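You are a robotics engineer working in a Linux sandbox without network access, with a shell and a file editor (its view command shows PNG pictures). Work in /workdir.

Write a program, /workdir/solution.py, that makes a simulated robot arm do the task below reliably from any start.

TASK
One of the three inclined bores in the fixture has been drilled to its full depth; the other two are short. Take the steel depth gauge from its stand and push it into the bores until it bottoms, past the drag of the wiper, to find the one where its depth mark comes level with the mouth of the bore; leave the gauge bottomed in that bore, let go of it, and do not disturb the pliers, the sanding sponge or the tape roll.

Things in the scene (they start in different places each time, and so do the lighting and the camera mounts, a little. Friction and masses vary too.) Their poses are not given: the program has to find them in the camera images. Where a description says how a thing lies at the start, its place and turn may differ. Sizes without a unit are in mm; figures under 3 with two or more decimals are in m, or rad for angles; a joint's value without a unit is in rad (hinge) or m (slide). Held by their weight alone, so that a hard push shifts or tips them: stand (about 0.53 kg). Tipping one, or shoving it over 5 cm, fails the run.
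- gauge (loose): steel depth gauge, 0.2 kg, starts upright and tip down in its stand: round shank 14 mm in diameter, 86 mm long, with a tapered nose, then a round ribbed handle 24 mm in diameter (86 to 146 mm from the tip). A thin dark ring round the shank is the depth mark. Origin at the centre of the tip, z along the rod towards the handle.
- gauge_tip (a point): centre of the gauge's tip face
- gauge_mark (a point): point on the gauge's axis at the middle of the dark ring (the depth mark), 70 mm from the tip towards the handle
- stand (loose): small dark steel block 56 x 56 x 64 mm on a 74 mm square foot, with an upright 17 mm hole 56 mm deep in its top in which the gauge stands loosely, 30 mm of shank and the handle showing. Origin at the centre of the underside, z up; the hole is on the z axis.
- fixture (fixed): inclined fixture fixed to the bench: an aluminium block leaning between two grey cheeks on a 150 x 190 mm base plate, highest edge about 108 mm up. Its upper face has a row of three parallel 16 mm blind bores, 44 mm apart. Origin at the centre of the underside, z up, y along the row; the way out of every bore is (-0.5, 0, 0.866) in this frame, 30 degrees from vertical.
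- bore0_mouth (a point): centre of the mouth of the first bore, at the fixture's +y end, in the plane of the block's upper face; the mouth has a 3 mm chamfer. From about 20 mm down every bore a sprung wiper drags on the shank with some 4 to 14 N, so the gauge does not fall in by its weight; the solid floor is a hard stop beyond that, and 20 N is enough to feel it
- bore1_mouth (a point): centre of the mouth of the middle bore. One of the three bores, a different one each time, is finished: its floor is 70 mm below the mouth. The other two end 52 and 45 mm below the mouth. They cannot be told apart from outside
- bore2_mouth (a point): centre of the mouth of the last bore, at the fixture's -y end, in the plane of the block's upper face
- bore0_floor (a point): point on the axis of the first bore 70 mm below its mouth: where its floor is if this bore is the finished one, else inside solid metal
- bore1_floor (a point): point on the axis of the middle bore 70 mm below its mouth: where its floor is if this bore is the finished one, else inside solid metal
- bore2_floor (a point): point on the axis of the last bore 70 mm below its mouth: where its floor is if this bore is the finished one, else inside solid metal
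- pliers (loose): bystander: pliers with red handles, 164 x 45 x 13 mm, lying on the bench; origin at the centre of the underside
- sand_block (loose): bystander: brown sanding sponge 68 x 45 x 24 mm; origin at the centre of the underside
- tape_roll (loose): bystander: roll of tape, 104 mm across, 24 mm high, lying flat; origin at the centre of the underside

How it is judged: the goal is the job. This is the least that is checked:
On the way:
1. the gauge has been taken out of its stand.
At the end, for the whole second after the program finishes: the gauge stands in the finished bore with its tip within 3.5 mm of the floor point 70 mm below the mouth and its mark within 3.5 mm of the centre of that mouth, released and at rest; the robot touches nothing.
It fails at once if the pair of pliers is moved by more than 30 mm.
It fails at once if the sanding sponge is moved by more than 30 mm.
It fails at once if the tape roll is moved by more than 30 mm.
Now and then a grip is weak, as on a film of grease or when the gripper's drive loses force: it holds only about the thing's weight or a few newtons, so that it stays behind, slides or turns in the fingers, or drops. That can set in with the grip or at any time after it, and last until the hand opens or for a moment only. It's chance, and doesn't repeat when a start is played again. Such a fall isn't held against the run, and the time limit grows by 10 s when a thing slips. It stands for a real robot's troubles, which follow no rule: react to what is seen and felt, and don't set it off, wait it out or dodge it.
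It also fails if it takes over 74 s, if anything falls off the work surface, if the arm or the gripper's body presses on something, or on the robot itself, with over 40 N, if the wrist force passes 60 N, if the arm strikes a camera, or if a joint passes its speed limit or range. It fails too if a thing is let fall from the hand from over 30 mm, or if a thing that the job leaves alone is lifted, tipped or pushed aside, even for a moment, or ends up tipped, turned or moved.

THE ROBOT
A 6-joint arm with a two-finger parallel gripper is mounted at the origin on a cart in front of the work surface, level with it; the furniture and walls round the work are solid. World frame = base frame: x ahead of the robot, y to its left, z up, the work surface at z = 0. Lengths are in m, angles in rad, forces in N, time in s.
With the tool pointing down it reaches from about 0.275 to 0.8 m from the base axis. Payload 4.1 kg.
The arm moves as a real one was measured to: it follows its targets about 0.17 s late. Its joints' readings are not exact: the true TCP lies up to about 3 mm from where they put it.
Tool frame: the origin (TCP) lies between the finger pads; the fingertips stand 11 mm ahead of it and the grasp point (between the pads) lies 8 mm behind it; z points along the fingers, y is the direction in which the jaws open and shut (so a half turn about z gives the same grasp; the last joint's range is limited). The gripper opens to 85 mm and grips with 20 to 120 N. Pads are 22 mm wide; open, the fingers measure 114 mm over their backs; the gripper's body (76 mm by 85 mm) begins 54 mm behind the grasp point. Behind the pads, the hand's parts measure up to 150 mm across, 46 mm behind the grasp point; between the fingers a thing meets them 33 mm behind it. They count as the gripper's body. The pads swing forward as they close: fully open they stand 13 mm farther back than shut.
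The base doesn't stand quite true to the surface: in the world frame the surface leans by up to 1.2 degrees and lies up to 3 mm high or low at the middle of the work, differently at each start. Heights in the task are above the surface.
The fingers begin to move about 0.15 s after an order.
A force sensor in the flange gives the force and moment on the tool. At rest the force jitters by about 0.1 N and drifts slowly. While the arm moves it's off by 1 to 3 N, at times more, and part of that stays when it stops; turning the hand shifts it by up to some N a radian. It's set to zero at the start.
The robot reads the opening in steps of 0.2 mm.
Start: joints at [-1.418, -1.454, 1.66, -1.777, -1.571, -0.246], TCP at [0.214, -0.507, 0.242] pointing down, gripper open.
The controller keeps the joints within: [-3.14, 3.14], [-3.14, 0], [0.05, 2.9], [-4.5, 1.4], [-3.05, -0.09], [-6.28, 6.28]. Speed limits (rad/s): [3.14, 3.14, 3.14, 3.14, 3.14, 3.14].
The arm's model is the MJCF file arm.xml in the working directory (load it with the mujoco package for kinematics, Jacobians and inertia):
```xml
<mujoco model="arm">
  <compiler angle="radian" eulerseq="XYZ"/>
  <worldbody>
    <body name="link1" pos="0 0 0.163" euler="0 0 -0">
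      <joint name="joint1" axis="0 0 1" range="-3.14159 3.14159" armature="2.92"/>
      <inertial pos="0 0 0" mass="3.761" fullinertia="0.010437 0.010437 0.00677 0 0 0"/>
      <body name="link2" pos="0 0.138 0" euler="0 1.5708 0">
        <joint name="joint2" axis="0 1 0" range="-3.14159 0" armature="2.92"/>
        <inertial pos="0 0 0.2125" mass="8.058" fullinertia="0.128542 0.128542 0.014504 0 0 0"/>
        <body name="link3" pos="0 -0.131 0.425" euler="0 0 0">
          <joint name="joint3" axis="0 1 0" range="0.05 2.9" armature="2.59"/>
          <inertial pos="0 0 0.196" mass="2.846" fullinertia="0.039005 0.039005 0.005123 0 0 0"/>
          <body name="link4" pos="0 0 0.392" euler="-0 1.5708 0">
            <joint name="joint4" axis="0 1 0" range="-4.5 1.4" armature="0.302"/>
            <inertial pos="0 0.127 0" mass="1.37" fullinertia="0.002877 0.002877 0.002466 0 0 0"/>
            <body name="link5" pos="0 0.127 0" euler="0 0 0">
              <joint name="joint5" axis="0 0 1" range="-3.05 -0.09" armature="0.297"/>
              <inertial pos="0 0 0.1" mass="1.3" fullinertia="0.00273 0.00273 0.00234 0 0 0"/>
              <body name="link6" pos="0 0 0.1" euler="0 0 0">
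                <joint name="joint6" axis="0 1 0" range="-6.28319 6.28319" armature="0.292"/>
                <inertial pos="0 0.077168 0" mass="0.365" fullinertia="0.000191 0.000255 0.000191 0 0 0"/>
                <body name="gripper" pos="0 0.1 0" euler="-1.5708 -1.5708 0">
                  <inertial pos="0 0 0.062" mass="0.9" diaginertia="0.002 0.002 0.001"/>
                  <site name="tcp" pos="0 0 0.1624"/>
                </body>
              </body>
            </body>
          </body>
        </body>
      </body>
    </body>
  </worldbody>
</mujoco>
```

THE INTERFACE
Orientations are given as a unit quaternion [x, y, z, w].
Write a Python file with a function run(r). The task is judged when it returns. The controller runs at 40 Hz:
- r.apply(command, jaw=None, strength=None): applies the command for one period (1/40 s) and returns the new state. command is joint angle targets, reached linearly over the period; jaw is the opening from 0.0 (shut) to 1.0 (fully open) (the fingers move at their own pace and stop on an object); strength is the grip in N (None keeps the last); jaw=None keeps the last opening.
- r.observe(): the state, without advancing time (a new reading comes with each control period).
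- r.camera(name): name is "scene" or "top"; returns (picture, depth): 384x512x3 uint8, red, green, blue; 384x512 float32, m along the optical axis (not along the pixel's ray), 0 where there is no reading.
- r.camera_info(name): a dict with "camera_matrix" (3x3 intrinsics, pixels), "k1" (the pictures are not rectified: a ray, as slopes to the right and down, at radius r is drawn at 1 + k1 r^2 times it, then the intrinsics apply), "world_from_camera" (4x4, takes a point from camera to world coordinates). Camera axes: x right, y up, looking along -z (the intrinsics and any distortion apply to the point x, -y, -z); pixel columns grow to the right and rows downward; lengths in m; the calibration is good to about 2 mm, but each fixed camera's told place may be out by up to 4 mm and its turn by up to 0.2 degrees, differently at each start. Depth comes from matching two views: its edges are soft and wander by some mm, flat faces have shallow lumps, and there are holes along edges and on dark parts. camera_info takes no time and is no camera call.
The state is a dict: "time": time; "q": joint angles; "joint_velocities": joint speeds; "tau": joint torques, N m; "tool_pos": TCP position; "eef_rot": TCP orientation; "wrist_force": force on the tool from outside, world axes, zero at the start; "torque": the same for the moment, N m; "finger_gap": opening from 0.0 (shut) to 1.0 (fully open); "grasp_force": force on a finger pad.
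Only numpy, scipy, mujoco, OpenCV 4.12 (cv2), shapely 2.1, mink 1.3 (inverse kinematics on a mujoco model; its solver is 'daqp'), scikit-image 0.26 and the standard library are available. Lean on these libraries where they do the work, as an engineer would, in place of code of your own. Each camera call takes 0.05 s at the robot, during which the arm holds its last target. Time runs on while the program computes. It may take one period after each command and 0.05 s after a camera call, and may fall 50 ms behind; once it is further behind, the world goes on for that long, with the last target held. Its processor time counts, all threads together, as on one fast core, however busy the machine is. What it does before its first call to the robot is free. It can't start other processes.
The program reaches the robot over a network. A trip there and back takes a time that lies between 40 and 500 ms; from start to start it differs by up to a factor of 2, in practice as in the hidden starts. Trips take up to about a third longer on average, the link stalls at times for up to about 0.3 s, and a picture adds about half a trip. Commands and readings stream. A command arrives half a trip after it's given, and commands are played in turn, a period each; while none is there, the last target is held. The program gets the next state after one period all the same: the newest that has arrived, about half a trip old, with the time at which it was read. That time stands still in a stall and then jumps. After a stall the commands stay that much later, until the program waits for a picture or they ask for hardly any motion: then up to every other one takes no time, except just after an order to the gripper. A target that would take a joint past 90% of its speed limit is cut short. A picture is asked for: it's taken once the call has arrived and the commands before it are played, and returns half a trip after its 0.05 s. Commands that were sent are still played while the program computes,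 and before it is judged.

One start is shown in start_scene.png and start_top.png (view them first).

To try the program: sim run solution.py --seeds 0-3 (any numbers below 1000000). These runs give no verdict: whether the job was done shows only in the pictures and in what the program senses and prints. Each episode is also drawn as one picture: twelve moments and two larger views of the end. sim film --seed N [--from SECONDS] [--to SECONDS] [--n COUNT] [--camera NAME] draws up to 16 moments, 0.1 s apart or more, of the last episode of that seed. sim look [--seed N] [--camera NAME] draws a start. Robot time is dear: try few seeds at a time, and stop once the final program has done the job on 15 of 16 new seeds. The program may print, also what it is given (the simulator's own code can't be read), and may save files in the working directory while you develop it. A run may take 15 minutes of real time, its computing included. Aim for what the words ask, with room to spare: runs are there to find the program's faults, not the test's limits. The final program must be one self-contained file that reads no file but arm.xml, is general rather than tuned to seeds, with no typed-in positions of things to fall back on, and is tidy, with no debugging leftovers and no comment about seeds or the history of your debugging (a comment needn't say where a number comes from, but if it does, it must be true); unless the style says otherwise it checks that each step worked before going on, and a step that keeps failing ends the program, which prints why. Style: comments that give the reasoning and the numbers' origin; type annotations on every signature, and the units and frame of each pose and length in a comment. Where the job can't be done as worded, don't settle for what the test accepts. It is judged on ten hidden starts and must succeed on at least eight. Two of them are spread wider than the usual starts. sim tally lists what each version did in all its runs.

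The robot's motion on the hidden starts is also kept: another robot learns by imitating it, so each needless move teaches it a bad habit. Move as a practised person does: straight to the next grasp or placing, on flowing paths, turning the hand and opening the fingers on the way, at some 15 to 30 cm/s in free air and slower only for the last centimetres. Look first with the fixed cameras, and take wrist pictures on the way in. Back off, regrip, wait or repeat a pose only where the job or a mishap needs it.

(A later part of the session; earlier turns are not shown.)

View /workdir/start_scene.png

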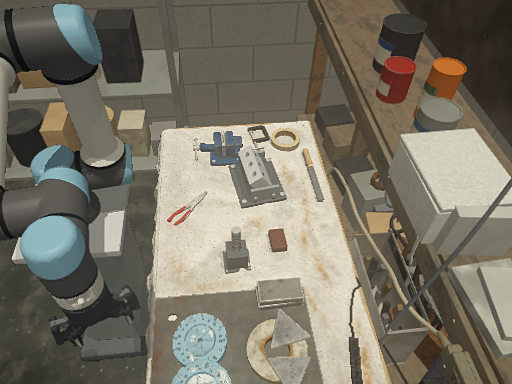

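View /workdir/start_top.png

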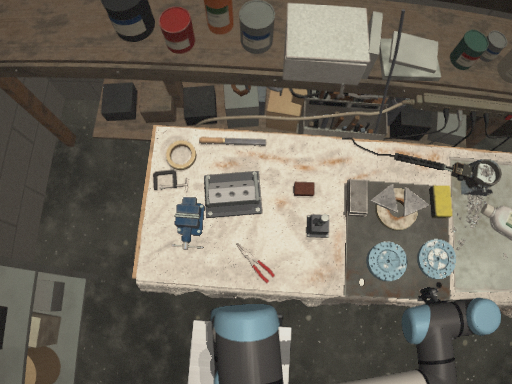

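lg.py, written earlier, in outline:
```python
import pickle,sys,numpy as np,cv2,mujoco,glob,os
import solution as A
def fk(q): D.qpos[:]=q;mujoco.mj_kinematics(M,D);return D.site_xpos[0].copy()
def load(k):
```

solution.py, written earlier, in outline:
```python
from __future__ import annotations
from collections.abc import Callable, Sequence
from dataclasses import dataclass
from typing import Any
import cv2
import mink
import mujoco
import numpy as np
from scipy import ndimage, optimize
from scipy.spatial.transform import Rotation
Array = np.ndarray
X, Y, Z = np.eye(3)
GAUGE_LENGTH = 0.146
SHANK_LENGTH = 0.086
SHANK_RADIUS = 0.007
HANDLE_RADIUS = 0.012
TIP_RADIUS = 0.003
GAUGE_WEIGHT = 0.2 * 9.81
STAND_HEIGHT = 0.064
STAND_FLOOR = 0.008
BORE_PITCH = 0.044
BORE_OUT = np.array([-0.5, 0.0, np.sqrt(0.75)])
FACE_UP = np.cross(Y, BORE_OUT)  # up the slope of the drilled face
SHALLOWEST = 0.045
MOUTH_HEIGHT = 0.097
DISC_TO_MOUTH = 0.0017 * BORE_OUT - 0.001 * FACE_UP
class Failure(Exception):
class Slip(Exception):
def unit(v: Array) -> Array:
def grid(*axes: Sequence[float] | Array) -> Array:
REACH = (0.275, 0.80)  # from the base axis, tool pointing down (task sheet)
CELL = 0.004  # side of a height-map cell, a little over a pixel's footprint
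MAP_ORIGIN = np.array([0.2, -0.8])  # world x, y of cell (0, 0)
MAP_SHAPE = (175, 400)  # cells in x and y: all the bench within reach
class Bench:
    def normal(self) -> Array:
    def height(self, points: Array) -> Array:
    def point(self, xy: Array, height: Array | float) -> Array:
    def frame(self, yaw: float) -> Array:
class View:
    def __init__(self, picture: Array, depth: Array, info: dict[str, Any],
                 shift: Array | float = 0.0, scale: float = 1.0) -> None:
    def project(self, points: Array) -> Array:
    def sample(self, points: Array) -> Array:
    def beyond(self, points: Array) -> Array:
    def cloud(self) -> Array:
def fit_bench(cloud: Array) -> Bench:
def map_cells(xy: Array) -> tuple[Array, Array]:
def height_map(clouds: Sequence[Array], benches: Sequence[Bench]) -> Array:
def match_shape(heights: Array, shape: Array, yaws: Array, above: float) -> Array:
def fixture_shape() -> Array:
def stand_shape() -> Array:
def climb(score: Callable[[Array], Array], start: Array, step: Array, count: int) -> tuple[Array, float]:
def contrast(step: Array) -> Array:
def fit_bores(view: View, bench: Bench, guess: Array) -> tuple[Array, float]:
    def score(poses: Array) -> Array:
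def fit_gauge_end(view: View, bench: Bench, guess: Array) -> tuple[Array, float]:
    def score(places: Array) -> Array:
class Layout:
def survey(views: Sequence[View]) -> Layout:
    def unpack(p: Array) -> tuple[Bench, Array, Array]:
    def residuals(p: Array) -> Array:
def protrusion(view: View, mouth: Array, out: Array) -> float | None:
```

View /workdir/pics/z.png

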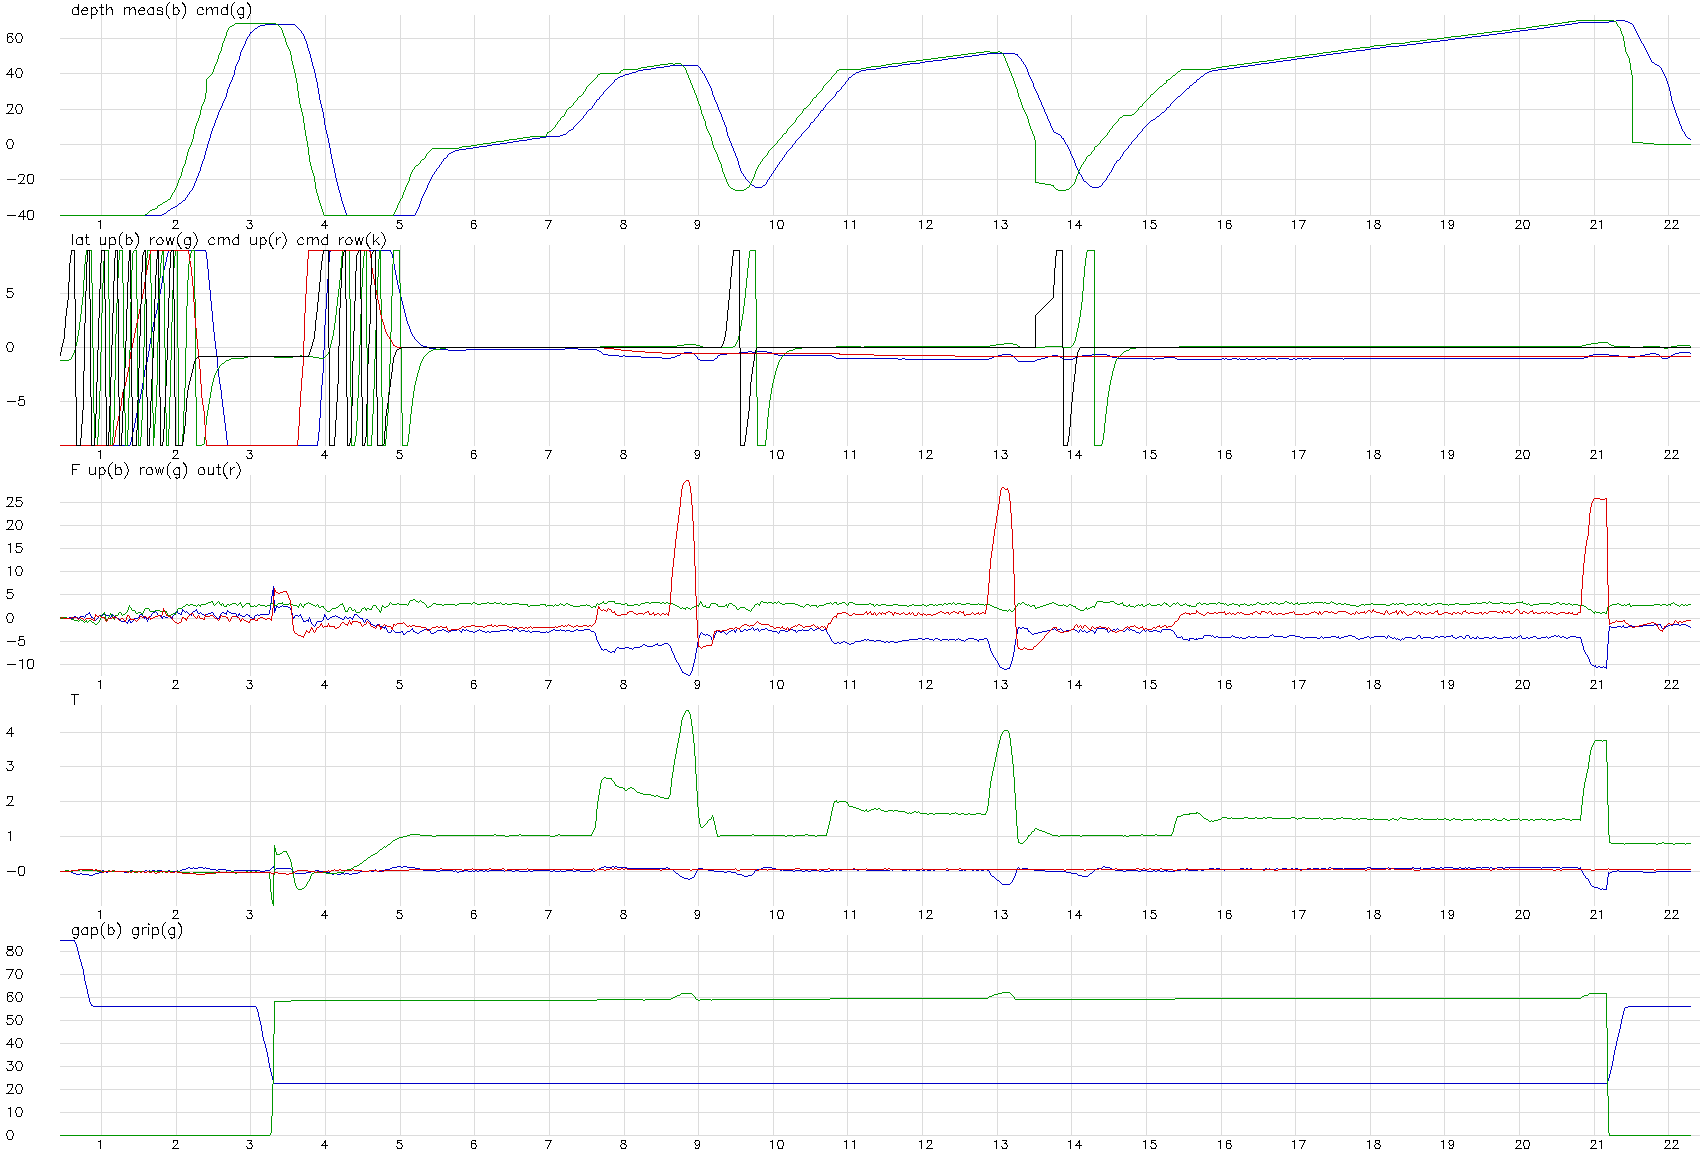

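```bash
cd /workdir; cat > inj.py <<'E'

_S={'n':None,'armed':False,'used':False}
_apply=_Rec.apply
def _inj(s,c,jaw=None,strength=None):
    if _S['armed'] and not _S['used']: _S['used']=True;_S['n']=_TICKS
    on=_S['n'] is not None and _S['n']>0
    if on and jaw>0: _S['n']=0;on=False
    if on: _S['n']-=1;jaw=.0255/.085
    st=dict(_apply(s,c,jaw,strength))
    if _S['used'] and .25<st['finger_gap']<.32 and (on or jaw==0): st['grasp_force']=58.
    return st
_Rec.apply=_inj
def _hook(name,delay):
    f=getattr(Job,name)
    def g(self,*a,**k):
        st=self.arm.step;cnt=[0]
        def step(*b):
            cnt[0]+=1
            if cnt[0]>delay:_S['armed']=True
            st(*b)
        self.arm.step=step
        try: return f(self,*a,**k)
        finally: self.arm.step=st
    setattr(Job,name,g)
E
cat > t.sh <<'E'
# name hook delay ticks seed
(cat solution.py rec.py inj.py; echo "_TICKS=$4; _hook('$2',$3)") > inj_$1.py
echo "== $1"; sim run inj_$1.py --seeds $5-$5 | grep -v -e printed -e '^1 run' | sed 's/(forces.*limit)//'
E
bash t.sh liftlost carry 0 24 1; bash t.sh liftpart carry 0 10 2; bash t.sh outlost next_bore 0 28 5; bash t.sh outpart next_bore 0 10 6
```

```text
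== liftlost
seed 1: ran (27.42 s, 0.13 s of it while the program computed)
  peaks : {'wrist_N': 30.49, 'joint_speed': 0.23}
    log 281410
    4.2 Slip: the gauge is not between the fingers.
    13.7 Bore 2 stops the gauge 53 mm down.
    17.1 Bore 1 stops the gauge 46 mm down.
    24.5 Bore 0 stops the gauge 71 mm down.
    25.8 Done: the gauge is bottomed in bore 0, seen 68 mm down.
seed 1 drawn, picture: /workdir/pics/film_30_1.png
== liftpart
seed 2: ran (22.27 s, 0.12 s of it while the program computed)
  peaks : {'wrist_N': 28.66, 'joint_speed': 0.34}
    log 238406
    8.1 Bore 2 stops the gauge 20 mm down.
    9.3 The gauge is seen only 56 mm down.
    19.4 Bore 1 stops the gauge 74 mm down.
    20.7 Done: the gauge is bottomed in bore 1, seen 72 mm down.
seed 2 drawn, picture: /workdir/pics/film_31_2.png
== outlost
seed 5: ran (24.28 s, 0.15 s of it while the program computed)
  peaks : {'wrist_N': 31.27, 'joint_speed': 0.32}
    log 234871
    9.5 Bore 2 stops the gauge 46 mm down.
    10.6 Slip: the gauge is not between the fingers.
    21.5 Bore 1 stops the gauge 72 mm down.
    22.7 Done: the gauge is bottomed in bore 1, seen 70 mm down.
seed 5 drawn, picture: /workdir/pics/film_32_5.png
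== outpart
seed 6: ran (29.17 s, 0.1 s of it while the program computed)
  peaks : {'wrist_N': 36.22, 'joint_speed': 0.3}
    log 262889
    10.1 Bore 2 stops the gauge 52 mm down.
    15.7 Slip: the gauge slid in the fingers on the way out.
    26.4 Bore 1 stops the gauge 69 mm down.
    27.6 Done: the gauge is bottomed in bore 1, seen 69 mm down.
seed 6 drawn, picture: /workdir/pics/film_33_6.png
```

```bash
cd /workdir; bash t.sh palm push 85 400 8; python lg.py last 5 16 >/dev/null; bash t.sh drop carry 34 40 9;  bash t.sh drop carry 50 40 10
(cat solution.py rec.py; echo "DISC_TO_MOUTH=DISC_TO_MOUTH+.011*Y+.004*FACE_UP") > inj_miss.py; sim run inj_miss.py --seeds 3-3
```

View /workdir/pics/z.png

```text
== palm
seed 8: stopped at 15.12 s: the arm or the gripper's body pressed on something with over 40 N (gripper body/arm wrist3 on gauge_c1) (15.12 s, 0.12 s of it while the program computed)
  peaks : {'wrist_N': 13.2, 'joint_speed': 0.3}
    log 242886
seed 8 drawn, picture: /workdir/pics/film_34_8.png
== drop
seed 9: ran (39.18 s, 1.0 s of it while the program computed)
  peaks : {'wrist_N': 12.26, 'joint_speed': 0.36}
    log 249361
    5.5 Slip: the gauge is not between the fingers.
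    37.5 Stopped: the gauge neither advances nor bottoms.
seed 9 drawn, picture: /workdir/pics/film_35_9.png
== drop
seed 10: ran (40.16 s, 1.27 s of it while the program computed)
  peaks : {'wrist_N': 13.51, 'joint_speed': 0.4}
    log 265807
    6.1 Slip: the gauge is not between the fingers.
    38.5 Stopped: the gauge neither advances nor bottoms.
seed 10 drawn, picture: /workdir/pics/film_36_10.png
seed 3: ran (29.2 s, 1.12 s of it while the program computed)
  peaks (forces smoothed over 0.04 s; joint_speed as a share of its limit): {'wrist_N': 26.0, 'joint_speed': 0.25}
  printed:
    log 231336
    6.5 The tip landed beside the mouth; trying next to it.
    8.3 The tip landed beside the mouth; trying next to it.
    10.2 The tip landed beside the mouth; trying next to it.
    12.1 The tip landed beside the mouth; trying next to it.
    22.3 Bore 2 stops the gauge 70 mm down.
    27.6 Stopped: the gauge has fallen where the fingers have no room.
seed 3 drawn, picture: /workdir/pics/film_37_3.png
1 run
```

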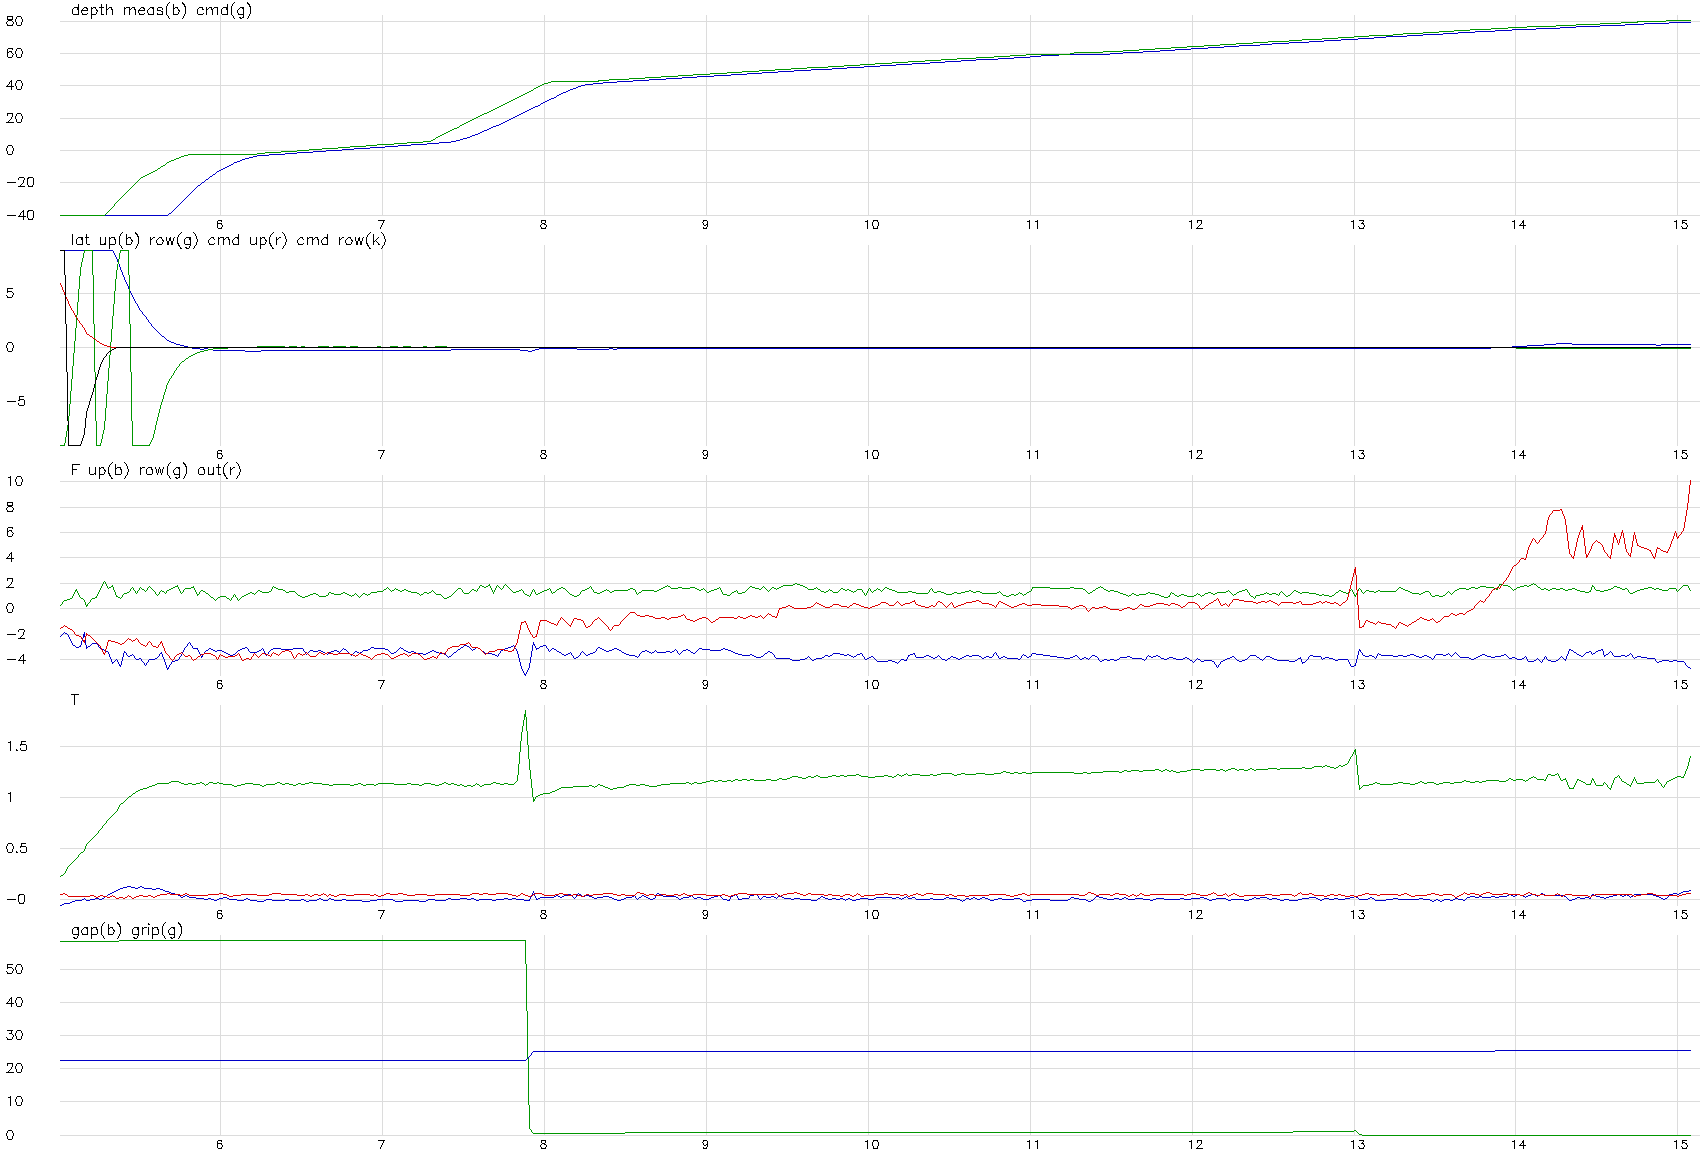

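View /workdir/pics/film_35_9.png

```bash
cd /workdir; python lg.py 249361 8 26 >/dev/null; sim film --seed 10 --from 5 --to 20 --n 12; mkdir -p drops; cp data/log_249361.pkl data/log_drop9.pkl; cp data/log_265807.pkl data/log_drop10.pkl
```

View /workdir/pics/z.png

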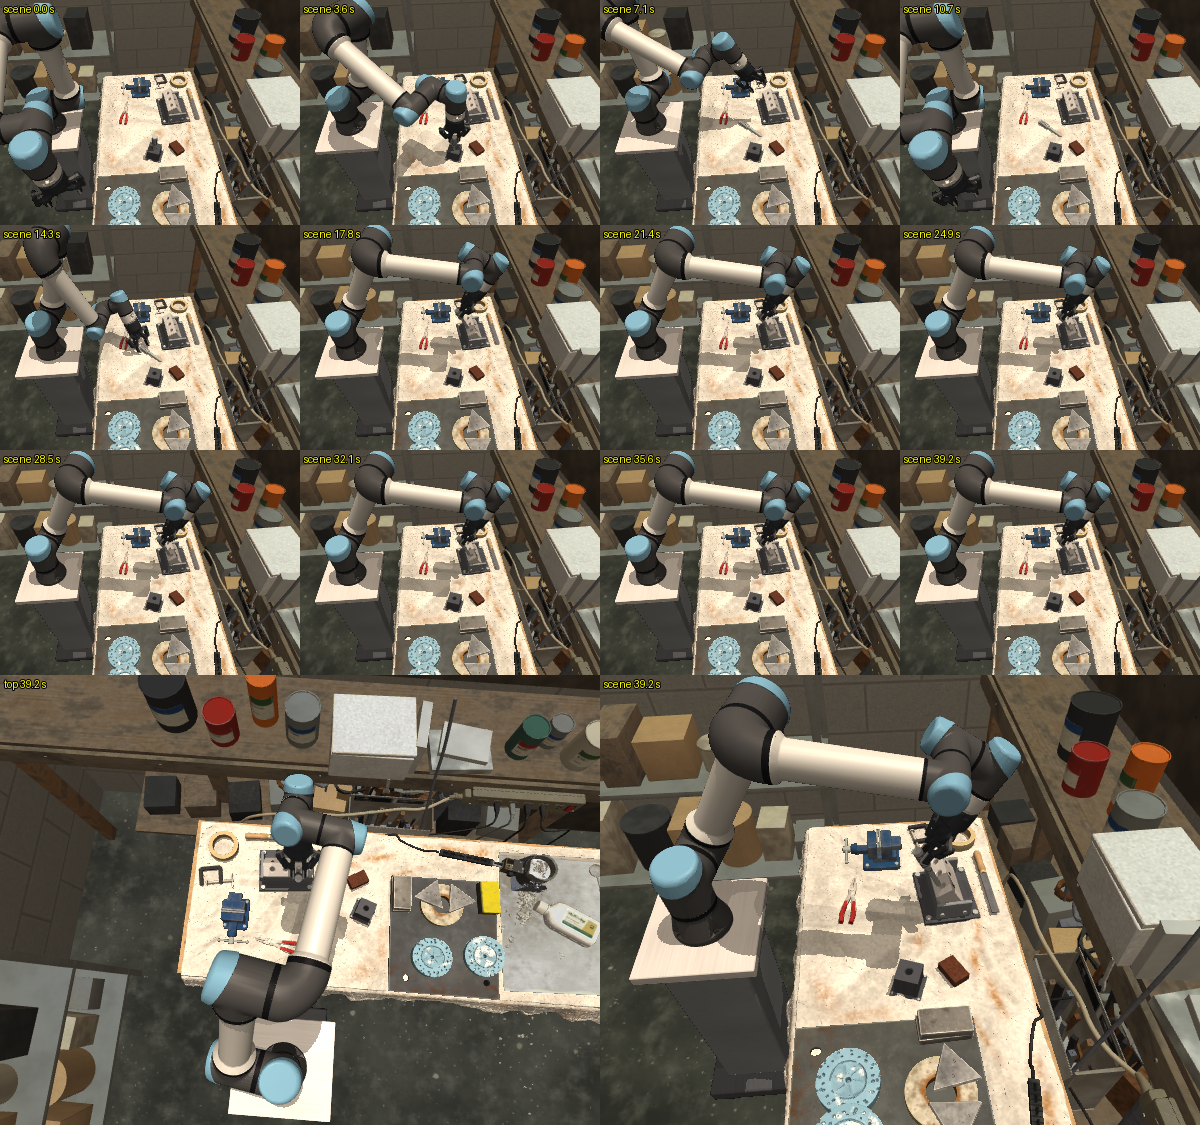

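```text
picture: /workdir/pics/part_1_10.png
```

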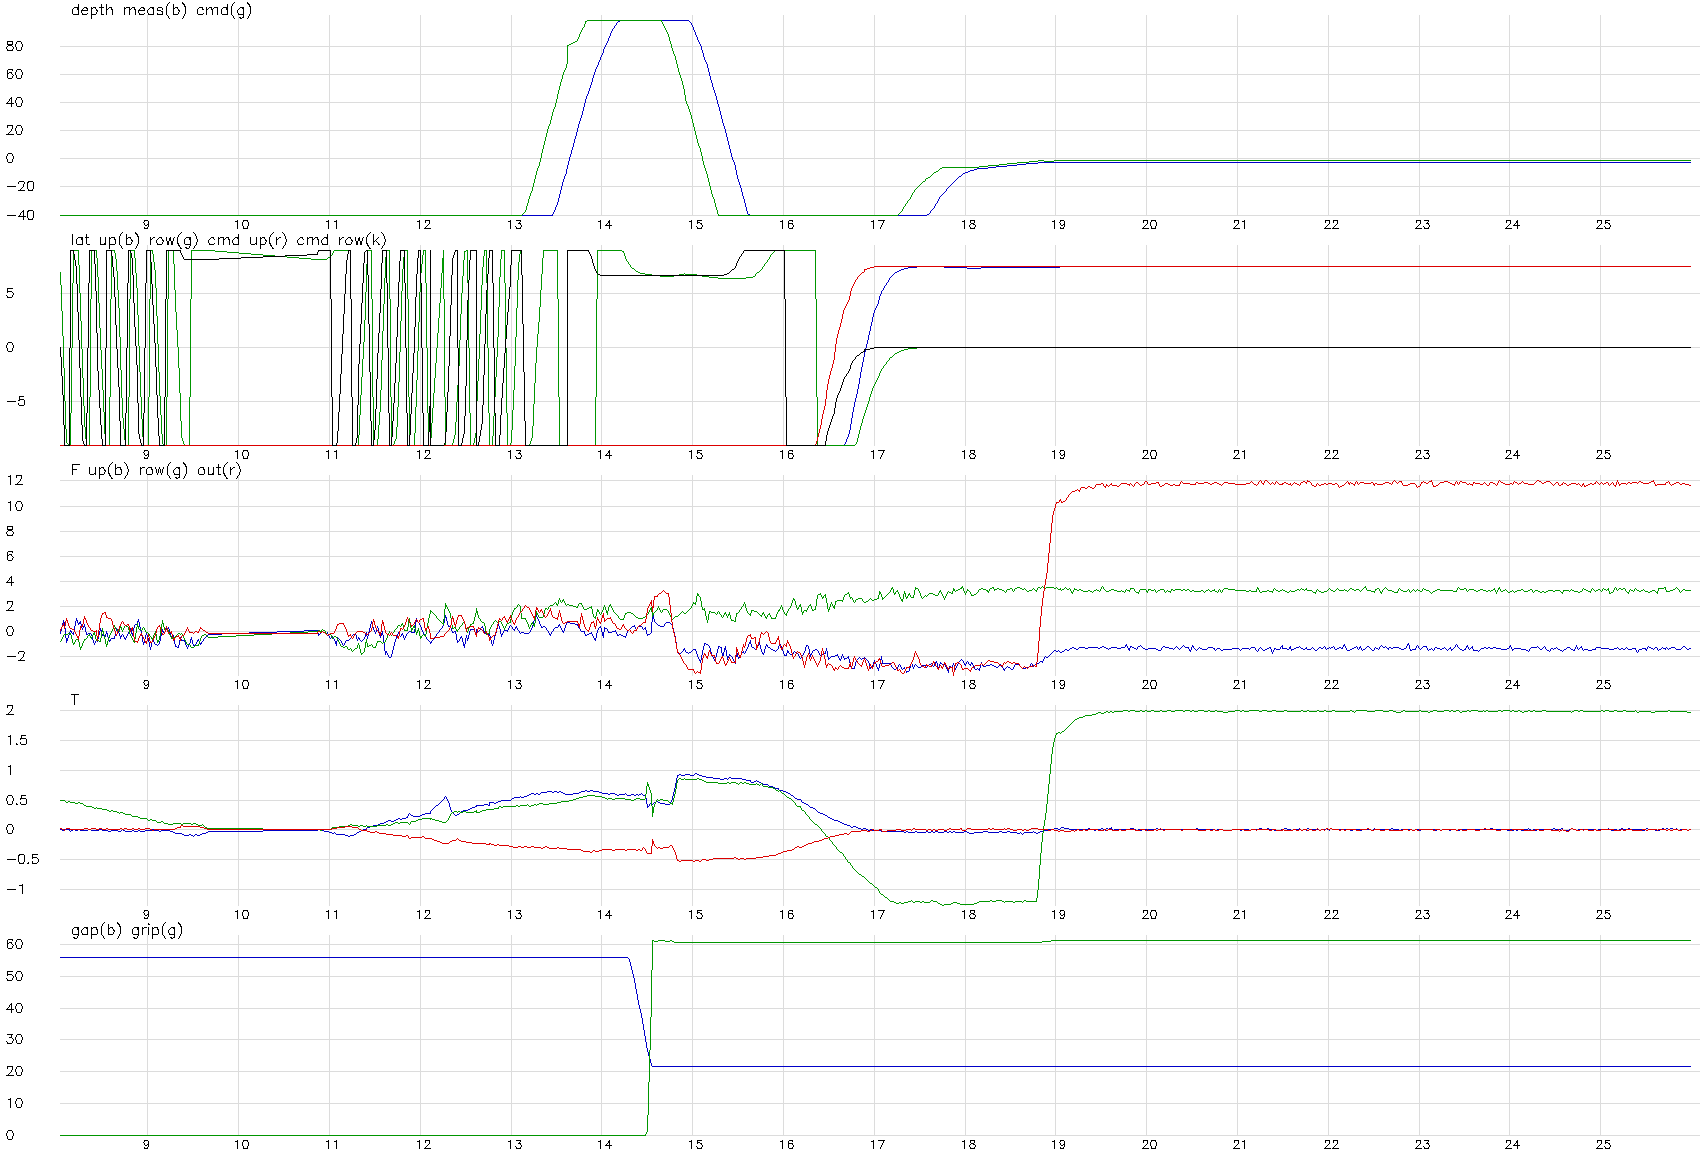

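```bash
cd /workdir; cat > td.py <<'E'
from lg import *
from solution import *
T=[]
for k in sys.argv[1:]:
    log,pics,msg=load(k);L=survey([View(*p[2],p[3]) for p in pics[:2]])
    mk=lambda p:View(*p[2],p[3],*L.corrections[CAMERAS.index(p[0])])
    V=[mk(p) for p in pics[3:5]];tip,ax=find_fallen_gauge(V,L);print(tip.round(4),ax.round(3),L.bench.height(tip+.116*ax),[outline_score(v,tip[None],ax[None]) for v in V])
    s=pics[-1][4];out=L.fixture@BORE_OUT
    for v,t,a in [(V[0],tip,ax),(V[1],tip,ax),(mk(pics[-2]),s['tool_pos']-.112*out-.0075*L.fixture@FACE_UP,out)]:
        c=v.project(t+.07*a)-35;I=cv2.cvtColor(cv2.warpAffine(v.grey,np.array([[8,0,-8*c[0]],[0,8,-8*c[1]]]),(560,560),flags=cv2.INTER_CUBIC).clip(0,255).astype(np.uint8),8)
        for d in(0,.086,.146):cv2.circle(I,tuple(((v.project(t+d*a)-c)*8).astype(int)),3,(0,0,255),-1)
        T.append(I)
cv2.imwrite('pics/z2.png',np.vstack([np.hstack(T[i:i+3]) for i in range(0,len(T),3)]))
E
python td.py drop9 drop10
```

View /workdir/pics/z2.png

```text
[ 0.5652 -0.1287  0.0153] [-0.708  0.706 -0.013] 0.012000000000000002 [array([5.133878], dtype=float32), array([4.086897], dtype=float32)]
[ 0.5295 -0.0311  0.0093] [-0.644 -0.764  0.044] 0.012 [array([5.314188], dtype=float32), array([4.6929626], dtype=float32)]
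```

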